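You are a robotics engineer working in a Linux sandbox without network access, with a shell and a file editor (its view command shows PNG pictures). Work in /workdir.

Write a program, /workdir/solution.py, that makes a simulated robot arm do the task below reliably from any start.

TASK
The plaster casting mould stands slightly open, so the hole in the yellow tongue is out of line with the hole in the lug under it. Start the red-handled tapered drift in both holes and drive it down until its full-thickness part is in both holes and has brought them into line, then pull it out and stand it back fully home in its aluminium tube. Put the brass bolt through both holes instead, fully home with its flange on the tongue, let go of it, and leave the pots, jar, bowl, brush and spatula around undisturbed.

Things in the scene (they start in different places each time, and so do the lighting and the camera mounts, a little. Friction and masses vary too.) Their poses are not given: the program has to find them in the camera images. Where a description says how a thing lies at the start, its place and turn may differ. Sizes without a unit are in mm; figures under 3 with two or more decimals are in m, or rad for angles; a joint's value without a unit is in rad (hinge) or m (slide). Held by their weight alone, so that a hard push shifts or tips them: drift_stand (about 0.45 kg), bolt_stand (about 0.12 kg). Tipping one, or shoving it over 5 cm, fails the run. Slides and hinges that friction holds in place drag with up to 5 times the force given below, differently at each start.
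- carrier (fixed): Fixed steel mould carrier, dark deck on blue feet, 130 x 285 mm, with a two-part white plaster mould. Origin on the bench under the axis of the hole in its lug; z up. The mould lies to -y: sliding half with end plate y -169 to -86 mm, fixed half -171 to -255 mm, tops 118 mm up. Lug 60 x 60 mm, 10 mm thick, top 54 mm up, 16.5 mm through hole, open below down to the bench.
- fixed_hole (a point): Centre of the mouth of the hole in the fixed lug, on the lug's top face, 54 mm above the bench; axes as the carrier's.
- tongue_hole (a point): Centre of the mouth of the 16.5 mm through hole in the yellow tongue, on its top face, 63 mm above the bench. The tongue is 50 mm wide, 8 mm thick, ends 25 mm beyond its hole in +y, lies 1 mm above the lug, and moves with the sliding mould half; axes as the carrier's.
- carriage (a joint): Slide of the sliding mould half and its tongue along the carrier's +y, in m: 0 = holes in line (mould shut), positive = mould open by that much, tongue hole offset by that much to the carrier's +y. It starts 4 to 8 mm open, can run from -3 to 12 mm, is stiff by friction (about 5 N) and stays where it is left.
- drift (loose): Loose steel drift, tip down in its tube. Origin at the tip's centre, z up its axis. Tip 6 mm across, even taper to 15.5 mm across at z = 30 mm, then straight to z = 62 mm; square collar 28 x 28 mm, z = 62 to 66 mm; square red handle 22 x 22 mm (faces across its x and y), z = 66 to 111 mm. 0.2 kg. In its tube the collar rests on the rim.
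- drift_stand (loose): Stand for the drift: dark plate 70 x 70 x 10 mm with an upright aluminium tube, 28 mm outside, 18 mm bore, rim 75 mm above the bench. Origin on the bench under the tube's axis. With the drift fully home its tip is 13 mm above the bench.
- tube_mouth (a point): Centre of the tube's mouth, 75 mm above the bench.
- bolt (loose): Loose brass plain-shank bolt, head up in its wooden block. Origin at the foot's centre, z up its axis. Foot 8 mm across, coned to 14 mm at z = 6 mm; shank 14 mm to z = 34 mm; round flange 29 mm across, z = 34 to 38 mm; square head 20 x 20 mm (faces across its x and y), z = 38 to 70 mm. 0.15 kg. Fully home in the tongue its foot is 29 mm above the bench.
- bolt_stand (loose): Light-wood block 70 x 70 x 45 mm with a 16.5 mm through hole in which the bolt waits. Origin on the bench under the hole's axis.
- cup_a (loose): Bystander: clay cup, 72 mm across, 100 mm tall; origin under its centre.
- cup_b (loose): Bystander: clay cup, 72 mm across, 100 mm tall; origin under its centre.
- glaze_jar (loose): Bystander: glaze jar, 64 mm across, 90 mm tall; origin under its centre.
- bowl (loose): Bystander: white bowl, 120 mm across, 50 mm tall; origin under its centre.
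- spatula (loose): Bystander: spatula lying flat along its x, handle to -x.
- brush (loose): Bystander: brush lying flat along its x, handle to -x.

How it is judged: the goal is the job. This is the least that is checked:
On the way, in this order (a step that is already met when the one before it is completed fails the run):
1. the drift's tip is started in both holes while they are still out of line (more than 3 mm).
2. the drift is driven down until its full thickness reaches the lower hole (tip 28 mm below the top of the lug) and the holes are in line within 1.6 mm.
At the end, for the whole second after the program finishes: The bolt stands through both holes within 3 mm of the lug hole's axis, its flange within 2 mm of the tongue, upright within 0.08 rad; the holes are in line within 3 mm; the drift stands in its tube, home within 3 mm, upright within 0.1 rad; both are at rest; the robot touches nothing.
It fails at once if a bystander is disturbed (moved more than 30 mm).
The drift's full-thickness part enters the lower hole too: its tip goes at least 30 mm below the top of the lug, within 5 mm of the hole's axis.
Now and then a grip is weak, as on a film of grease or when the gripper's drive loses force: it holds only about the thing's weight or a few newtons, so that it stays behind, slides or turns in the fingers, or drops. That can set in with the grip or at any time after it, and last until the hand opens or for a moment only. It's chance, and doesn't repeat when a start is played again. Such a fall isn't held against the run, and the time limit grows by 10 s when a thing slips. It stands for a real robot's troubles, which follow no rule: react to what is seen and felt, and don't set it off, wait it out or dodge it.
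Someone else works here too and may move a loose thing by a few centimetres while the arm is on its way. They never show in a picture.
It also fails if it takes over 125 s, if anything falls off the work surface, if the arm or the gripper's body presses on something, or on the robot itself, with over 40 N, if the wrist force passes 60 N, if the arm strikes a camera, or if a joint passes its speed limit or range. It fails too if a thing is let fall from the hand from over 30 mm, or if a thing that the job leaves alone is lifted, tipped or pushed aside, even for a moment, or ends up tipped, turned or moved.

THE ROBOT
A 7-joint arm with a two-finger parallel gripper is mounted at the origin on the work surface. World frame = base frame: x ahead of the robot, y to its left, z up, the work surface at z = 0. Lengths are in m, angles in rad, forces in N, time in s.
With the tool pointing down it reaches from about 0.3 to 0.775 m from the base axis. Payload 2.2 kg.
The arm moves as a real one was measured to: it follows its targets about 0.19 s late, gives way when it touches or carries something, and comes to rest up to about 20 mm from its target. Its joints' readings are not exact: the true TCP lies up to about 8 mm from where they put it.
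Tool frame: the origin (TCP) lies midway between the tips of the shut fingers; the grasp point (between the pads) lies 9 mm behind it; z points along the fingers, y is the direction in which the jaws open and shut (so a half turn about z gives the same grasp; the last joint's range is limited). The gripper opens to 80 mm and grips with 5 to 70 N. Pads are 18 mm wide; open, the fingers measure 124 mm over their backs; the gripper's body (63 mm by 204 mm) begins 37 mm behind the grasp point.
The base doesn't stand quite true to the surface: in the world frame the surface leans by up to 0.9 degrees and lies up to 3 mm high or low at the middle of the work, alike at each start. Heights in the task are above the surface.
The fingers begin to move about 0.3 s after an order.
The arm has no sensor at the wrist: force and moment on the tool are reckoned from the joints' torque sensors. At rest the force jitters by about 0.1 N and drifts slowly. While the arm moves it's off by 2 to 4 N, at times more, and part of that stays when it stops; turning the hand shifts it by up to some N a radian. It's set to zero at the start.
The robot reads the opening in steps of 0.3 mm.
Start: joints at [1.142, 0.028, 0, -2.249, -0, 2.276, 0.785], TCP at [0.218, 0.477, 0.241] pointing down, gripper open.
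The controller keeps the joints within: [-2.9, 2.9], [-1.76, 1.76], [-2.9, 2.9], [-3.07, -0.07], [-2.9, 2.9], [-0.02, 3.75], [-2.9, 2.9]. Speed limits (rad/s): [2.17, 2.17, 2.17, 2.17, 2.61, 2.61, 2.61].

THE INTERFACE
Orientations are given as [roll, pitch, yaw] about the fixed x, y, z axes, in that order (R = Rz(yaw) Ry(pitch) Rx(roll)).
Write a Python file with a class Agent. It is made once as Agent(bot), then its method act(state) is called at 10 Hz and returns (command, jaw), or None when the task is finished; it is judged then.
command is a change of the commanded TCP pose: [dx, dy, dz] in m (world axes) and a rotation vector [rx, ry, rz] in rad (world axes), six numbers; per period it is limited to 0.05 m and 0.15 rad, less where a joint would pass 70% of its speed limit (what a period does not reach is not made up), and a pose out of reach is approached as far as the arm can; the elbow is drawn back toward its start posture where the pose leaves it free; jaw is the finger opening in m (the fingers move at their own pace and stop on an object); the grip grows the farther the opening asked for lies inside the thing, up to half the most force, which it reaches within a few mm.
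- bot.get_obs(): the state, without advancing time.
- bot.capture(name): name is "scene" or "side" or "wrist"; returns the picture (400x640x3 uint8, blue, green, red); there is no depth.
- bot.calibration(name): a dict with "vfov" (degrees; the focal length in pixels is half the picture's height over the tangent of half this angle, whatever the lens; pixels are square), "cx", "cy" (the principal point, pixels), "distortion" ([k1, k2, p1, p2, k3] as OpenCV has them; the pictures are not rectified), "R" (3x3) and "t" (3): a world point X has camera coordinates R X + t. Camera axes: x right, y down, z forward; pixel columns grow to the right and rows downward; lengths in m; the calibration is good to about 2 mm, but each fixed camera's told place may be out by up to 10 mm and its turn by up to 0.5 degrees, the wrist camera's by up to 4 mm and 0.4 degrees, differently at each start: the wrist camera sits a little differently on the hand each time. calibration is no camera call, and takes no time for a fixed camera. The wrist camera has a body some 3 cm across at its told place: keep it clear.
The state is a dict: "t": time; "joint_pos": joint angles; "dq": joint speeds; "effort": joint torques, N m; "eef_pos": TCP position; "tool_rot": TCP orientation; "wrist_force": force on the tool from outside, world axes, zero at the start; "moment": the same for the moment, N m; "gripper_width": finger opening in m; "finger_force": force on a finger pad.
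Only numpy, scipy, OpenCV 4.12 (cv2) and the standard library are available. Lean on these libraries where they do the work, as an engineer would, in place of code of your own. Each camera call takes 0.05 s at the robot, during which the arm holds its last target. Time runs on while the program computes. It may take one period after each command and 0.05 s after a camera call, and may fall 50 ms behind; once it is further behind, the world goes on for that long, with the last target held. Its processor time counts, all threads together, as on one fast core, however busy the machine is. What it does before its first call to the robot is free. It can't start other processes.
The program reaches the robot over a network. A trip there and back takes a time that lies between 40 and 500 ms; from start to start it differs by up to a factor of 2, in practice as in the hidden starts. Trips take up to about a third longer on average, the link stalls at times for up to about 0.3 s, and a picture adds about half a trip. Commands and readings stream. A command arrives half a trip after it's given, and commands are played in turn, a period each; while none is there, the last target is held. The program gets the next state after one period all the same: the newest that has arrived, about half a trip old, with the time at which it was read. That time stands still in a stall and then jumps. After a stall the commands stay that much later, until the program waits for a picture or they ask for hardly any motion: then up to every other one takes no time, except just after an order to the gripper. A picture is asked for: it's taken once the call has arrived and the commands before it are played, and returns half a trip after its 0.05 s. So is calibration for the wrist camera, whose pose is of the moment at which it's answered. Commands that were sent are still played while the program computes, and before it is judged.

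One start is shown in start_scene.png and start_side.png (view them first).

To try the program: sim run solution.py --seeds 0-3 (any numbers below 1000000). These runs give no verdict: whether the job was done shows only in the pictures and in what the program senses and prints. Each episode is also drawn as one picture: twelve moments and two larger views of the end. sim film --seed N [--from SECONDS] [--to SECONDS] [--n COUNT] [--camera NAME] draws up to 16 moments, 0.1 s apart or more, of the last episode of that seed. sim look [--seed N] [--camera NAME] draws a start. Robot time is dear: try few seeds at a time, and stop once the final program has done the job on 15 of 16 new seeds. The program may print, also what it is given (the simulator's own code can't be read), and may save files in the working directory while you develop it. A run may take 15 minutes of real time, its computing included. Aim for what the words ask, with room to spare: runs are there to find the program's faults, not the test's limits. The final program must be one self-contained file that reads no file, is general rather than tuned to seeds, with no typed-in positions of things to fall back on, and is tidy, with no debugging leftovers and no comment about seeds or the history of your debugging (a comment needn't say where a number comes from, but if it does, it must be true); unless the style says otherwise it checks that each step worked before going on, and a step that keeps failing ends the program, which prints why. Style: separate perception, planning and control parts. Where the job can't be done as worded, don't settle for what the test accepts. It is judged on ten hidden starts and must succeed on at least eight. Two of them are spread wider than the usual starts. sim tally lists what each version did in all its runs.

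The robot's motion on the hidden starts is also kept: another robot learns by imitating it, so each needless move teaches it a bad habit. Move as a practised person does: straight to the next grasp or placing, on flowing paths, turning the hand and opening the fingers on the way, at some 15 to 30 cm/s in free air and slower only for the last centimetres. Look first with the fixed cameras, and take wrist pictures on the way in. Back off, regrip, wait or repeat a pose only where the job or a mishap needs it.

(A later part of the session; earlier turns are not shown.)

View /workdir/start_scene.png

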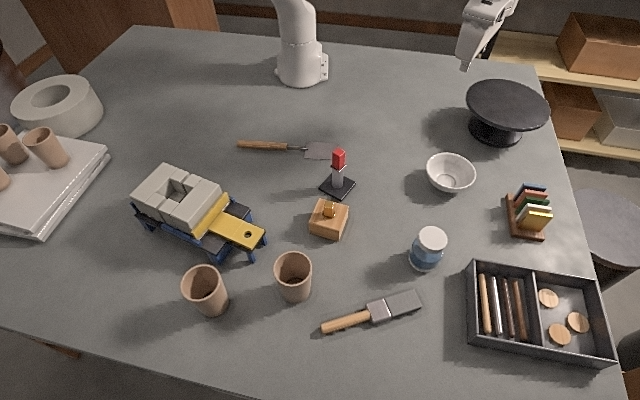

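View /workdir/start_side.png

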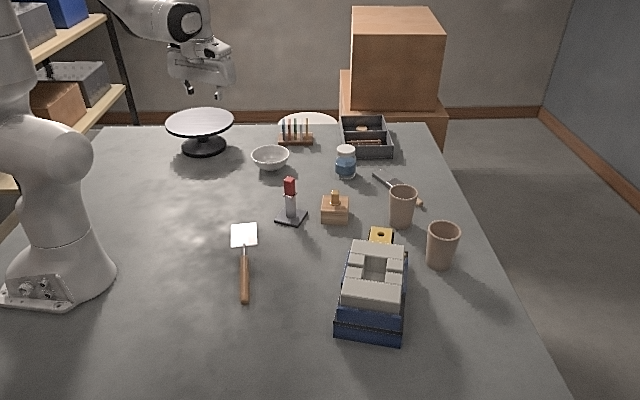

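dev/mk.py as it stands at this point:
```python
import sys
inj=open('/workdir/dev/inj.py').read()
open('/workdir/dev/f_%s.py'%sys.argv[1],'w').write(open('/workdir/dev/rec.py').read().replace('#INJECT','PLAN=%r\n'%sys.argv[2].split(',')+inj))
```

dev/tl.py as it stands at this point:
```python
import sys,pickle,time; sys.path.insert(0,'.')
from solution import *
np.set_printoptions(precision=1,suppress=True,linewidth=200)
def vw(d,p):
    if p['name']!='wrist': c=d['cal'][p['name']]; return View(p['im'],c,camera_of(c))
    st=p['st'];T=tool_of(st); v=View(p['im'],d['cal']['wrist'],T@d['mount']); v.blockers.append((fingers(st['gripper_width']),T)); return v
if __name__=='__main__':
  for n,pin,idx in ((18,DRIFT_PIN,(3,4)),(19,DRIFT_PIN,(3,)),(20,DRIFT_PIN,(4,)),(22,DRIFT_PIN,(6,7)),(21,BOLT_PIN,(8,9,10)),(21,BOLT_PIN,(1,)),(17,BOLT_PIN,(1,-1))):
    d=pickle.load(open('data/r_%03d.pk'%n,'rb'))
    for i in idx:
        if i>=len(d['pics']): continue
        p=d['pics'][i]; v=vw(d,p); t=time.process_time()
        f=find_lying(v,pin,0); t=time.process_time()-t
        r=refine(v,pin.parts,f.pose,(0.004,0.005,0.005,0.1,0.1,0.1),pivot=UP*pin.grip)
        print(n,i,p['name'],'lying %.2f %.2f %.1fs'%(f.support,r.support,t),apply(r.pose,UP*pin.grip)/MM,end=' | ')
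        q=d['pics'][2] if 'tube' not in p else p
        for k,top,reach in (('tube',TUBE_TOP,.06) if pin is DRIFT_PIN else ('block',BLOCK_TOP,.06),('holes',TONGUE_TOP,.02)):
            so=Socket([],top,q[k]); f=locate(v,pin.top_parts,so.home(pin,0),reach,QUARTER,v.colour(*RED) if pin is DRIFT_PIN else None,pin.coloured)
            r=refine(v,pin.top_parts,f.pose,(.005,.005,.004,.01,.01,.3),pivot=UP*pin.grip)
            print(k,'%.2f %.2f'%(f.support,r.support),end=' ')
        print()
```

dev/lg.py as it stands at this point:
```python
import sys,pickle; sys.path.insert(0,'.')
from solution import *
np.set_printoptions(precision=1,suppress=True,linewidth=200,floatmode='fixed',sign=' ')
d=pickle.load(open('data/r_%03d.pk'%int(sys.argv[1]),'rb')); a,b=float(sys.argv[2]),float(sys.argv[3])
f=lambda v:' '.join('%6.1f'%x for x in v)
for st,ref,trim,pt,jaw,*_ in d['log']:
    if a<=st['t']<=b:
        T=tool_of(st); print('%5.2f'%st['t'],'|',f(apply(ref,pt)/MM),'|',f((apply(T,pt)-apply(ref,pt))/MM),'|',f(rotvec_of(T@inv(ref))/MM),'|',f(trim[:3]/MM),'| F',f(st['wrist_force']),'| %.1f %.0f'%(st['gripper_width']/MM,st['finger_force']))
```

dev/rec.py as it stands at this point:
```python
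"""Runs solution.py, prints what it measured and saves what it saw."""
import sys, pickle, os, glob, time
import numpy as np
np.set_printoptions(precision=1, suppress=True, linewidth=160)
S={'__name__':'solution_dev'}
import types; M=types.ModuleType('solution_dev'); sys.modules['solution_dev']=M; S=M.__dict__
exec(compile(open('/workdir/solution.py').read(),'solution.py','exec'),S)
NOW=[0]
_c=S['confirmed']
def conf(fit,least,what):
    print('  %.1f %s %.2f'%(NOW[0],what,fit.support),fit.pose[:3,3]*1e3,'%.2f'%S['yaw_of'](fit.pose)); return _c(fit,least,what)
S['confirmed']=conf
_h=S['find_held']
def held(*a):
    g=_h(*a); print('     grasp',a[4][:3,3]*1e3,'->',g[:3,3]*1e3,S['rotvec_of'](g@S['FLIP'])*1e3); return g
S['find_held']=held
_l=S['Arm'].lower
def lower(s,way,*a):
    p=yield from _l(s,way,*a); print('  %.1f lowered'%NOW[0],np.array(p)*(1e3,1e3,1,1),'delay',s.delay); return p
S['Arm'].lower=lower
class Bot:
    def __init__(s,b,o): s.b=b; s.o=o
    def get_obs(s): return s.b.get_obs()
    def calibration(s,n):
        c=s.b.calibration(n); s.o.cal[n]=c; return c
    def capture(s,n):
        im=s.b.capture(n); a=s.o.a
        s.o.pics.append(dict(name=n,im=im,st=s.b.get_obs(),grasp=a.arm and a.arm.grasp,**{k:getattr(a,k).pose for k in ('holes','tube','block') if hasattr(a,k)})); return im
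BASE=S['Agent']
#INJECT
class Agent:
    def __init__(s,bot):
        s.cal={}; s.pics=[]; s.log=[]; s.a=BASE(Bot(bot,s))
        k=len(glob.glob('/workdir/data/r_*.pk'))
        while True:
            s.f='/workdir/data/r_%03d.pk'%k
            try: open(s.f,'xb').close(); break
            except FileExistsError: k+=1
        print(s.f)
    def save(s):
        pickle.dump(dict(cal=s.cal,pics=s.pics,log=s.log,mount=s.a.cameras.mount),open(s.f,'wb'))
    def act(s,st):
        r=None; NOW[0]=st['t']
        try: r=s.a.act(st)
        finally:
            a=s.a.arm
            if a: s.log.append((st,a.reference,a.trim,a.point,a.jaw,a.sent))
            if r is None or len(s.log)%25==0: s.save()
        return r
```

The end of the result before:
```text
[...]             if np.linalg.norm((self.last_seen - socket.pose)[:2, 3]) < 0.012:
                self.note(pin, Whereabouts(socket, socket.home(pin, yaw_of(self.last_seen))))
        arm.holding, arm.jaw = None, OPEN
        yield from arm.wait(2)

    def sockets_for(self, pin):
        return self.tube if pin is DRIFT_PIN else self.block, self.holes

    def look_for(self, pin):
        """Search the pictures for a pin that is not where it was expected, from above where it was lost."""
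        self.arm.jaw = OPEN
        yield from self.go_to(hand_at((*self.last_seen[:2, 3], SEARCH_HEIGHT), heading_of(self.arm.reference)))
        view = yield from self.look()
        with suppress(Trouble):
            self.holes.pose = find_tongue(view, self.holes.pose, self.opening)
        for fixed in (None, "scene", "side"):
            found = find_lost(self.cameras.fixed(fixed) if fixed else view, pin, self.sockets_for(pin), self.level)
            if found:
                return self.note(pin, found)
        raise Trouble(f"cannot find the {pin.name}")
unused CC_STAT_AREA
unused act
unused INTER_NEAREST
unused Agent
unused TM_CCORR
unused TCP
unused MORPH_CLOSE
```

```bash
cd /workdir && sed -i 's/\brights\b/can_stand/g' dev/b.py dev/d.py && cat dev/[abcd].py > solution.py && awk 'length>120{print FNR}' solution.py; python3 dev/mk.py b ok,drop11,ok,ok,ok; python3 dev/mk.py c ok,ok,drop7,ok,ok
(sim run dev/f_b.py --seeds 31-32 > /tmp/a.log 2>&1; sim run dev/f_c.py --seeds 33-34 > /tmp/b.log 2>&1); cat /tmp/a.log /tmp/b.log | grep -v "  0.0 \|grasp" | cut -c1-150
```

```text
seed 31: stopped at 0.82 s: the program stopped with an error, or used up its computing time (0.82 s)
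  peaks (forces smoothed over 0.04 s; joint_speed as a share of its limit): {'wrist_N': 0.06, 'joint_speed': 0.0}
  printed:
    Traceback (most recent call last):
      File "/workdir/dev/f_b.py", line 70, in act
        try: r=s.a.act(st)
               ~~~~~~~^^^^
      File "/workdir/dev/f_b.py", line 50, in act
        r=super().act(st); s.k+=1
      File "solution.py", line 1254, in act
        return next(self.commands, None)
      File "solution.py", line 1260, in job
        self.get_bearings()
        ~~~~~~~~~~~~~~~~~^^
      File "/workdir/dev/f_b.py", line 36, in get_bearings
        super().get_bearings()
        ~~~~~~~~~~~~~~~~~~~~^^
      File "solution.py", line 1268, in get_bearings
        self.cameras = Cameras(self.bot)
                       ~~~~~~~^^^^^^^^^^
      File "solution.py", line 547, in __init__
        view = View(bot.capture("wrist"), self.lens, self.mount)
                    ~~~~~~~~~~~^^^^^^^^^
      File "/workdir/dev/f_b.py", line 28, in capture
    AttributeError: 'NoneType' object has no attribute 'pose'
    
    During handling of the above exception, another exception occurred:
    
    Traceback (most recent call last):
      File "/workdir/dev/f_b.py", line 74, in act
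        if r is None or len(s.log)%25==0: s.save()
                                          ~~~~~~^^
      File "/workdir/dev/f_b.py", line 67, in save
        pickle.dump(dict(cal=s.cal,pics=s.pics,log=s.log,mount=s.a.cameras.mount),open(s.f,'wb'))
                                                               ^^^^^^^^^^^^^^^^^
    AttributeError: 'NoneType' object has no attribute 'mount'
    /workdir/data/r_040.pk
seed 32: stopped at 0.68 s: the program stopped with an error, or used up its computing time (0.68 s)
  peaks (forces smoothed over 0.04 s; joint_speed as a share of its limit): {'wrist_N': 0.06, 'joint_speed': 0.0}
  printed:
    Traceback (most recent call last):
      File "/workdir/dev/f_b.py", line 70, in act
        try: r=s.a.act(st)
               ~~~~~~~^^^^
      File "/workdir/dev/f_b.py", line 50, in act
        r=super().act(st); s.k+=1
      File "solution.py", line 1254, in act
        return next(self.commands, None)
      File "solution.py", line 1260, in job
        self.get_bearings()
        ~~~~~~~~~~~~~~~~~^^
      File "/workdir/dev/f_b.py", line 36, in get_bearings
        super().get_bearings()
        ~~~~~~~~~~~~~~~~~~~~^^
      File "solution.py", line 1268, in get_bearings
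        self.cameras = Cameras(self.bot)
                       ~~~~~~~^^^^^^^^^^
      File "solution.py", line 547, in __init__
        view = View(bot.capture("wrist"), self.lens, self.mount)
                    ~~~~~~~~~~~^^^^^^^^^
      File "/workdir/dev/f_b.py", line 28, in capture
    AttributeError: 'NoneType' object has no attribute 'pose'
    
    During handling of the above exception, another exception occurred:
    
    Traceback (most recent call last):
      File "/workdir/dev/f_b.py", line 74, in act
        if r is None or len(s.log)%25==0: s.save()
                                          ~~~~~~^^
      File "/workdir/dev/f_b.py", line 67, in save
        pickle.dump(dict(cal=s.cal,pics=s.pics,log=s.log,mount=s.a.cameras.mount),open(s.f,'wb'))
                                                               ^^^^^^^^^^^^^^^^^
    AttributeError: 'NoneType' object has no attribute 'mount'
    /workdir/data/r_039.pk
2 run
seed 33: stopped at 1.07 s: the program stopped with an error, or used up its computing time (1.07 s)
  peaks (forces smoothed over 0.04 s; joint_speed as a share of its limit): {'wrist_N': 0.06, 'joint_speed': 0.0}
  printed:
    Traceback (most recent call last):
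      File "/workdir/dev/f_c.py", line 70, in act
        try: r=s.a.act(st)
               ~~~~~~~^^^^
      File "/workdir/dev/f_c.py", line 50, in act
        r=super().act(st); s.k+=1
      File "solution.py", line 1254, in act
        return next(self.commands, None)
      File "solution.py", line 1260, in job
        self.get_bearings()
        ~~~~~~~~~~~~~~~~~^^
      File "/workdir/dev/f_c.py", line 36, in get_bearings
        super().get_bearings()
        ~~~~~~~~~~~~~~~~~~~~^^
      File "solution.py", line 1268, in get_bearings
        self.cameras = Cameras(self.bot)
                       ~~~~~~~^^^^^^^^^^
      File "solution.py", line 547, in __init__
        view = View(bot.capture("wrist"), self.lens, self.mount)
                    ~~~~~~~~~~~^^^^^^^^^
      File "/workdir/dev/f_c.py", line 28, in capture
    AttributeError: 'NoneType' object has no attribute 'pose'
    
    During handling of the above exception, another exception occurred:
    
    Traceback (most recent call last):
      File "/workdir/dev/f_c.py", line 74, in act
        if r is None or len(s.log)%25==0: s.save()
                                          ~~~~~~^^
      File "/workdir/dev/f_c.py", line 67, in save
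        pickle.dump(dict(cal=s.cal,pics=s.pics,log=s.log,mount=s.a.cameras.mount),open(s.f,'wb'))
                                                               ^^^^^^^^^^^^^^^^^
    AttributeError: 'NoneType' object has no attribute 'mount'
    /workdir/data/r_042.pk
seed 34: stopped at 0.77 s: the program stopped with an error, or used up its computing time (0.77 s)
  peaks (forces smoothed over 0.04 s; joint_speed as a share of its limit): {'wrist_N': 0.06, 'joint_speed': 0.0}
  printed:
    Traceback (most recent call last):
      File "/workdir/dev/f_c.py", line 70, in act
        try: r=s.a.act(st)
               ~~~~~~~^^^^
      File "/workdir/dev/f_c.py", line 50, in act
        r=super().act(st); s.k+=1
      File "solution.py", line 1254, in act
        return next(self.commands, None)
      File "solution.py", line 1260, in job
        self.get_bearings()
        ~~~~~~~~~~~~~~~~~^^
      File "/workdir/dev/f_c.py", line 36, in get_bearings
        super().get_bearings()
        ~~~~~~~~~~~~~~~~~~~~^^
      File "solution.py", line 1268, in get_bearings
        self.cameras = Cameras(self.bot)
                       ~~~~~~~^^^^^^^^^^
      File "solution.py", line 547, in __init__
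        view = View(bot.capture("wrist"), self.lens, self.mount)
                    ~~~~~~~~~~~^^^^^^^^^
      File "/workdir/dev/f_c.py", line 28, in capture
    AttributeError: 'NoneType' object has no attribute 'pose'
    
    During handling of the above exception, another exception occurred:
    
    Traceback (most recent call last):
      File "/workdir/dev/f_c.py", line 74, in act
        if r is None or len(s.log)%25==0: s.save()
                                          ~~~~~~^^
      File "/workdir/dev/f_c.py", line 67, in save
        pickle.dump(dict(cal=s.cal,pics=s.pics,log=s.log,mount=s.a.cameras.mount),open(s.f,'wb'))
                                                               ^^^^^^^^^^^^^^^^^
    AttributeError: 'NoneType' object has no attribute 'mount'
    /workdir/data/r_041.pk
2 run
```

```bash
cd /workdir && sed -i 's/if hasattr(a,k)/if getattr(a,k)/' dev/rec.py; python3 dev/mk.py b ok,drop11,ok,ok,ok; python3 dev/mk.py c ok,ok,drop7,ok,ok
(sim run dev/f_b.py --seeds 31-32 > /tmp/a.log 2>&1; sim run dev/f_c.py --seeds 33-34 > /tmp/b.log 2>&1); cat /tmp/a.log /tmp/b.log | grep -v "  0.0 \|grasp" | cut -c1-150
```

```text
seed 31: ran (52.97 s, 3.79 s of it while the program computed)
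  peaks (forces smoothed over 0.04 s; joint_speed as a share of its limit): {'wrist_N': 17.37, 'joint_speed': 0.46}
  printed:
    /workdir/data/r_044.pk
      4.7 drift 0.79 [691.2 197.2  13.8] -0.18
      6.5 lowered [35.   8.2  0.8  0. ] delay 6
      7.5 CARRY drift ok
      10.1 drift in the hand 0.84 [589.1 -72.3 102. ] 0.46
      10.1 tongue 0.83 [581.7 -71.7   4. ] 0.44
      14.6 lowered [51.4 43.   4.6  0. ] delay 7
      14.7 drift in the hand 0.88 [583.7 -71.7  19.3] 0.46
      14.7 CARRY drift drop11
    Trying again: the drift slipped out of the fingers.
      19.0 tongue 0.97 [582.4 -74.7   3.5] 0.43
      21.0 fallen drift 0.69 [638.4  60.3   4.2] 1.21
    Trying again: the drift lies too close to other things for the hand.
      22.2 fallen drift 0.71 [637.8  60.    4.5] 1.23
    Trying again: the drift lies too close to other things for the hand.
      23.3 fallen drift 0.65 [639.   55.6  20.6] -1.69
      28.2 lowered [25.  -4.9 -0.1  0. ] delay 6
    Trying again: no firm grip on the drift (11.0 mm, 31 N).
      32.3 fallen drift 0.59 [630.2  62.5   4.6] 1.02
      36.1 lowered [25.  -3.4  0.2  0. ] delay 6
    Trying again: no firm grip on the drift (7.7 mm, 5 N).
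      39.9 fallen drift 0.54 [630.9  60.7   4.4] 0.86
      43.4 lowered [25.  -1.9  1.4  0. ] delay 6
      50.9 lowered [19.  18.6 -0.2  0. ] delay 6
    Trying again: the drift had to be laid clear of other things first.
    Stopped: could not stand the drift in its tube in 6 attempts.
seed 32: ran (45.47 s, 2.69 s of it while the program computed)
  peaks (forces smoothed over 0.04 s; joint_speed as a share of its limit): {'wrist_N': 9.12, 'joint_speed': 0.47}
  printed:
    /workdir/data/r_043.pk
      3.5 drift 0.92 [503.  244.4  15.5] -0.02
      5.5 lowered [35.  18.7  0.6  0. ] delay 5
      6.4 CARRY drift ok
      8.3 drift in the hand 0.91 [474.  132.4 100.3] -0.20
      8.3 tongue 0.80 [471.6 128.8  -2. ] -0.19
      12.4 lowered [52.5 43.3  5.7  0. ] delay 6
      12.5 drift in the hand 0.85 [469.9 124.5  11.2] -0.18
      12.5 CARRY drift drop11
    Trying again: the drift slipped out of the fingers.
      16.4 drift 0.39 [458.9 186.   15.1] -0.06
    Trying again: cannot make out the drift (match 0.39).
      18.1 tongue 0.80 [470.9 123.5  -1.5] -0.19
      20.2 fallen drift 0.72 [496.3 158.5   2.3] 3.07
      23.5 lowered [25.  -1.6 -0.3  0. ] delay 5
    Trying again: no firm grip on the drift (26.3 mm, 28 N).
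      26.3 fallen drift 0.59 [498.5 157.3   4.4] 3.03
      29.7 lowered [ 25.  -15.2   0.1   0. ] delay 6
    Trying again: no firm grip on the drift (26.0 mm, 28 N).
      32.8 fallen drift 0.69 [496.1 160.5   0.8] 3.04
      36.2 lowered [25.  -0.4  0.1  0. ] delay 6
    Trying again: no firm grip on the drift (25.0 mm, 30 N).
      39.0 fallen drift 0.58 [498.7 158.3   4.4] 2.95
      42.4 lowered [ 25.  -13.3  -0.3   0. ] delay 6
    Trying again: no firm grip on the drift (25.0 mm, 30 N).
    Stopped: could not stand the drift in its tube in 6 attempts.
seed 31 drawn, picture: /workdir/pics/film_65_31.png
seed 32 drawn, picture: /workdir/pics/film_65_32.png
2 run
seed 33: ran (61.19 s, 4.61 s of it while the program computed)
  peaks (forces smoothed over 0.04 s; joint_speed as a share of its limit): {'wrist_N': 9.28, 'joint_speed': 0.55}
  printed:
    /workdir/data/r_046.pk
      3.8 drift 0.76 [486.1 330.7  13.9] -0.62
      5.9 lowered [35.   4.   0.4  0. ] delay 7
      7.0 CARRY drift ok
      9.8 drift in the hand 0.85 [581.5  41.9  99. ] -0.27
      9.8 tongue 0.80 [583.4  42.9  -0.1] -0.27
      15.1 lowered [60.4 43.1 10.4  0. ] delay 8
      15.2 drift in the hand 0.81 [577.1  40.1  26. ] -0.27
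    Trying again: the drift slid in the fingers and went only 40 mm in.
      15.2 CARRY drift ok
      17.3 drift in the hand 0.90 [578.2  45.  104. ] -0.27
      17.3 tongue 0.82 [581.4  39.   -0.7] -0.26
      22.8 lowered [52.2 42.1  5.9  0.1] delay 8
      22.9 drift in the hand 0.93 [580.4  40.1  20. ] -0.26
      22.9 CARRY drift drop7
    Trying again: the drift slipped out of the fingers.
      27.6 tongue 0.78 [583.1  42.4   3.5] -0.26
      30.9 drift 0.62 [578.8  40.4   4.2] -0.54
      33.8 lowered [35.  -0.5  0.5  0. ] delay 7
    Trying again: no firm grip on the drift (26.6 mm, 35 N).
      36.2 drift 0.65 [587.3  43.1  23. ] -0.50
      38.5 lowered [35.   3.   1.6  0. ] delay 7
      39.6 CARRY drift ok
      42.1 drift in the hand 0.75 [476.1 316.9 119.4] 1.03
      42.1 drift's stand 0.69 [487.6 329.5  -2.3] -0.24
      46.2 lowered [66.  58.   4.5  0.2] delay 7
      48.5 bolt's block 0.92 [583.2 153.5   3.6] -0.23
      48.5 bolt 0.70 [583.4 153.9  14.7] -0.52
      50.2 lowered [ 20.  -16.    0.5   0. ] delay 7
      51.3 CARRY bolt ok
      52.9 bolt in the hand 0.74 [585.   45.1  90. ] 1.32
      52.9 tongue 0.96 [583.6  38.1   0.5] -0.26
      56.7 lowered [38.  35.2  4.1  0.2] delay 7
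      58.1 bolt 0.86 [584.   38.6  32.1] -0.30
    Done: the bolt is home and the drift is back in its tube.
seed 34: stopped at 46.78 s: the arm or the gripper's body pressed on something with over 40 N (gripper body/arm wrist3 on carriage_c1) (46.78 s, 4.25
  peaks (forces smoothed over 0.04 s; joint_speed as a share of its limit): {'wrist_N': 32.23, 'joint_speed': 0.69}
  printed:
    /workdir/data/r_045.pk
      4.1 drift 0.79 [543.6 185.1  13.8] -0.31
      5.9 lowered [35.   8.   1.4  0. ] delay 6
      6.8 CARRY drift ok
      9.4 drift in the hand 0.86 [524.4   1.3 101.8] 0.16
      9.4 tongue 0.85 [517.2  -0.2  -1.1] 0.14
      13.2 lowered [47.  44.2  1.4  0. ] delay 6
      13.4 drift in the hand 0.96 [518.4  -4.8  19.6] 0.17
      13.4 CARRY drift ok
      15.9 drift in the hand 0.93 [543.9 186.7 115.8] 0.17
      15.9 drift's stand 0.70 [544.2 184.4   0.8] 0.01
      20.0 lowered [66.  61.3  2.1  0.2] delay 6
      23.2 bolt's block 0.92 [474.7 395.4   1.6] 0.20
      23.2 bolt 0.72 [473.8 396.   12.6] 0.08
      24.9 lowered [20. -2. -0.  0.] delay 6
      25.9 CARRY bolt drop7
    Trying again: the bolt slipped out of the fingers.
      29.4 tongue 0.97 [521.9  -5.8   1.9] 0.13
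      31.9 fallen bolt 0.70 [466.  159.1  22.2] -1.90
    Trying again: the bolt lies too close to other things for the hand.
      33.0 fallen bolt 0.74 [466.  158.9  21.9] -2.05
      37.9 lowered [25.  -4.5  0.1  0. ] delay 6
    Trying again: there is no bare place to lay the bolt.
      38.9 CARRY bolt ok
seed 33 drawn, picture: /workdir/pics/film_67_33.png
seed 34 drawn, picture: /workdir/pics/film_67_34.png
2 run
```

```bash
cd /workdir && cat > dev/tw.py <<'E'
import sys; sys.path.insert(0,'dev')
from tl import *
out=[]
for a in sys.argv[1:]:
    n,i,pn=a.split(':'); pin=DRIFT_PIN if pn=='d' else BOLT_PIN; d=pickle.load(open('data/r_%03d.pk'%int(n),'rb')); p=d['pics'][int(i)]; v=vw(d,p)
    f=find_lying(v,pin,0); im=(v.image*255).clip(0,255).astype(np.uint8)
    try:
        T=find_lying_near(v,pin,f.pose,(p['tube'][2,3]+p['holes'][2,3])/2); print(a,len(d['pics']),'%.2f'%f.support,apply(T,[UP*0,UP*pin.length])/MM)
        for x in v.project(apply(T,v.outline(pin.parts,T)[0])): cv2.circle(im,tuple(int(a+.5) for a in x),0,(0,255,0),-1)
    except Trouble as e: print(a,e)
    out.append(im)
cv2.imwrite('pics/m.png',np.vstack([np.hstack(out[k:k+3]) for k in range(0,len(out),3)]))
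E
python3 dev/tw.py 44:5:d 44:6:d 44:8:d 43:6:d 43:7:d 43:8:d 45:7:b 45:8:b 45:9:b; python3 dev/lg.py 46 12 15.3 | cut -c95-160 | awk 'NR%3==0'
```

View /workdir/pics/m.png

```text
44:5:d 11 1.35 [[638.2  59.6   5.5]
 [671.8 163.6  25.2]]
44:6:d 11 1.34 [[638.4  60.3   4.1]
 [670.9 164.6  23.7]]
44:8:d 11 1.33 [[637.8  60.2   3.9]
 [670.2 164.5  23.5]]
43:6:d 12 1.06 [[498.  160.3   4. ]
 [388.8 168.7  22.1]]
43:7:d 12 1.09 [[498.9 160.    3.9]
 [389.7 167.9  22.2]]
43:8:d 12 1.31 [[496.4 159.5   2.3]
 [387.8 170.1  22.5]]
45:7:b 10 1.17 [[471.8 157.1  21. ]
 [495.5 222.3  11.5]]
45:8:b 10 1.22 [[466.1 159.2  20.8]
 [495.7 222.   11.9]]
45:9:b 10 1.21 [[465.6 158.9  21.9]
 [494.5 221.8  11.6]]
3.5 | F   -0.4   -0.9   -1.8 | 21.6 35
3.5 | F    0.9   -0.8   -0.7 | 21.6 35
3.5 | F    0.8    1.1   -0.1 | 21.6 35
3.5 | F    0.9    0.9   -0.9 | 21.6 35
3.5 | F    0.1    0.4    0.6 | 21.6 35
3.5 | F    0.6   -0.1    3.7 | 21.6 35
3.5 | F   -1.1    0.5    7.5 | 21.6 35
3.5 | F    0.8    0.0    9.3 | 21.6 35
3.5 | F    0.5    0.0   10.0 | 21.6 35
3.5 | F    0.2   -1.3    8.3 | 21.6 35
```

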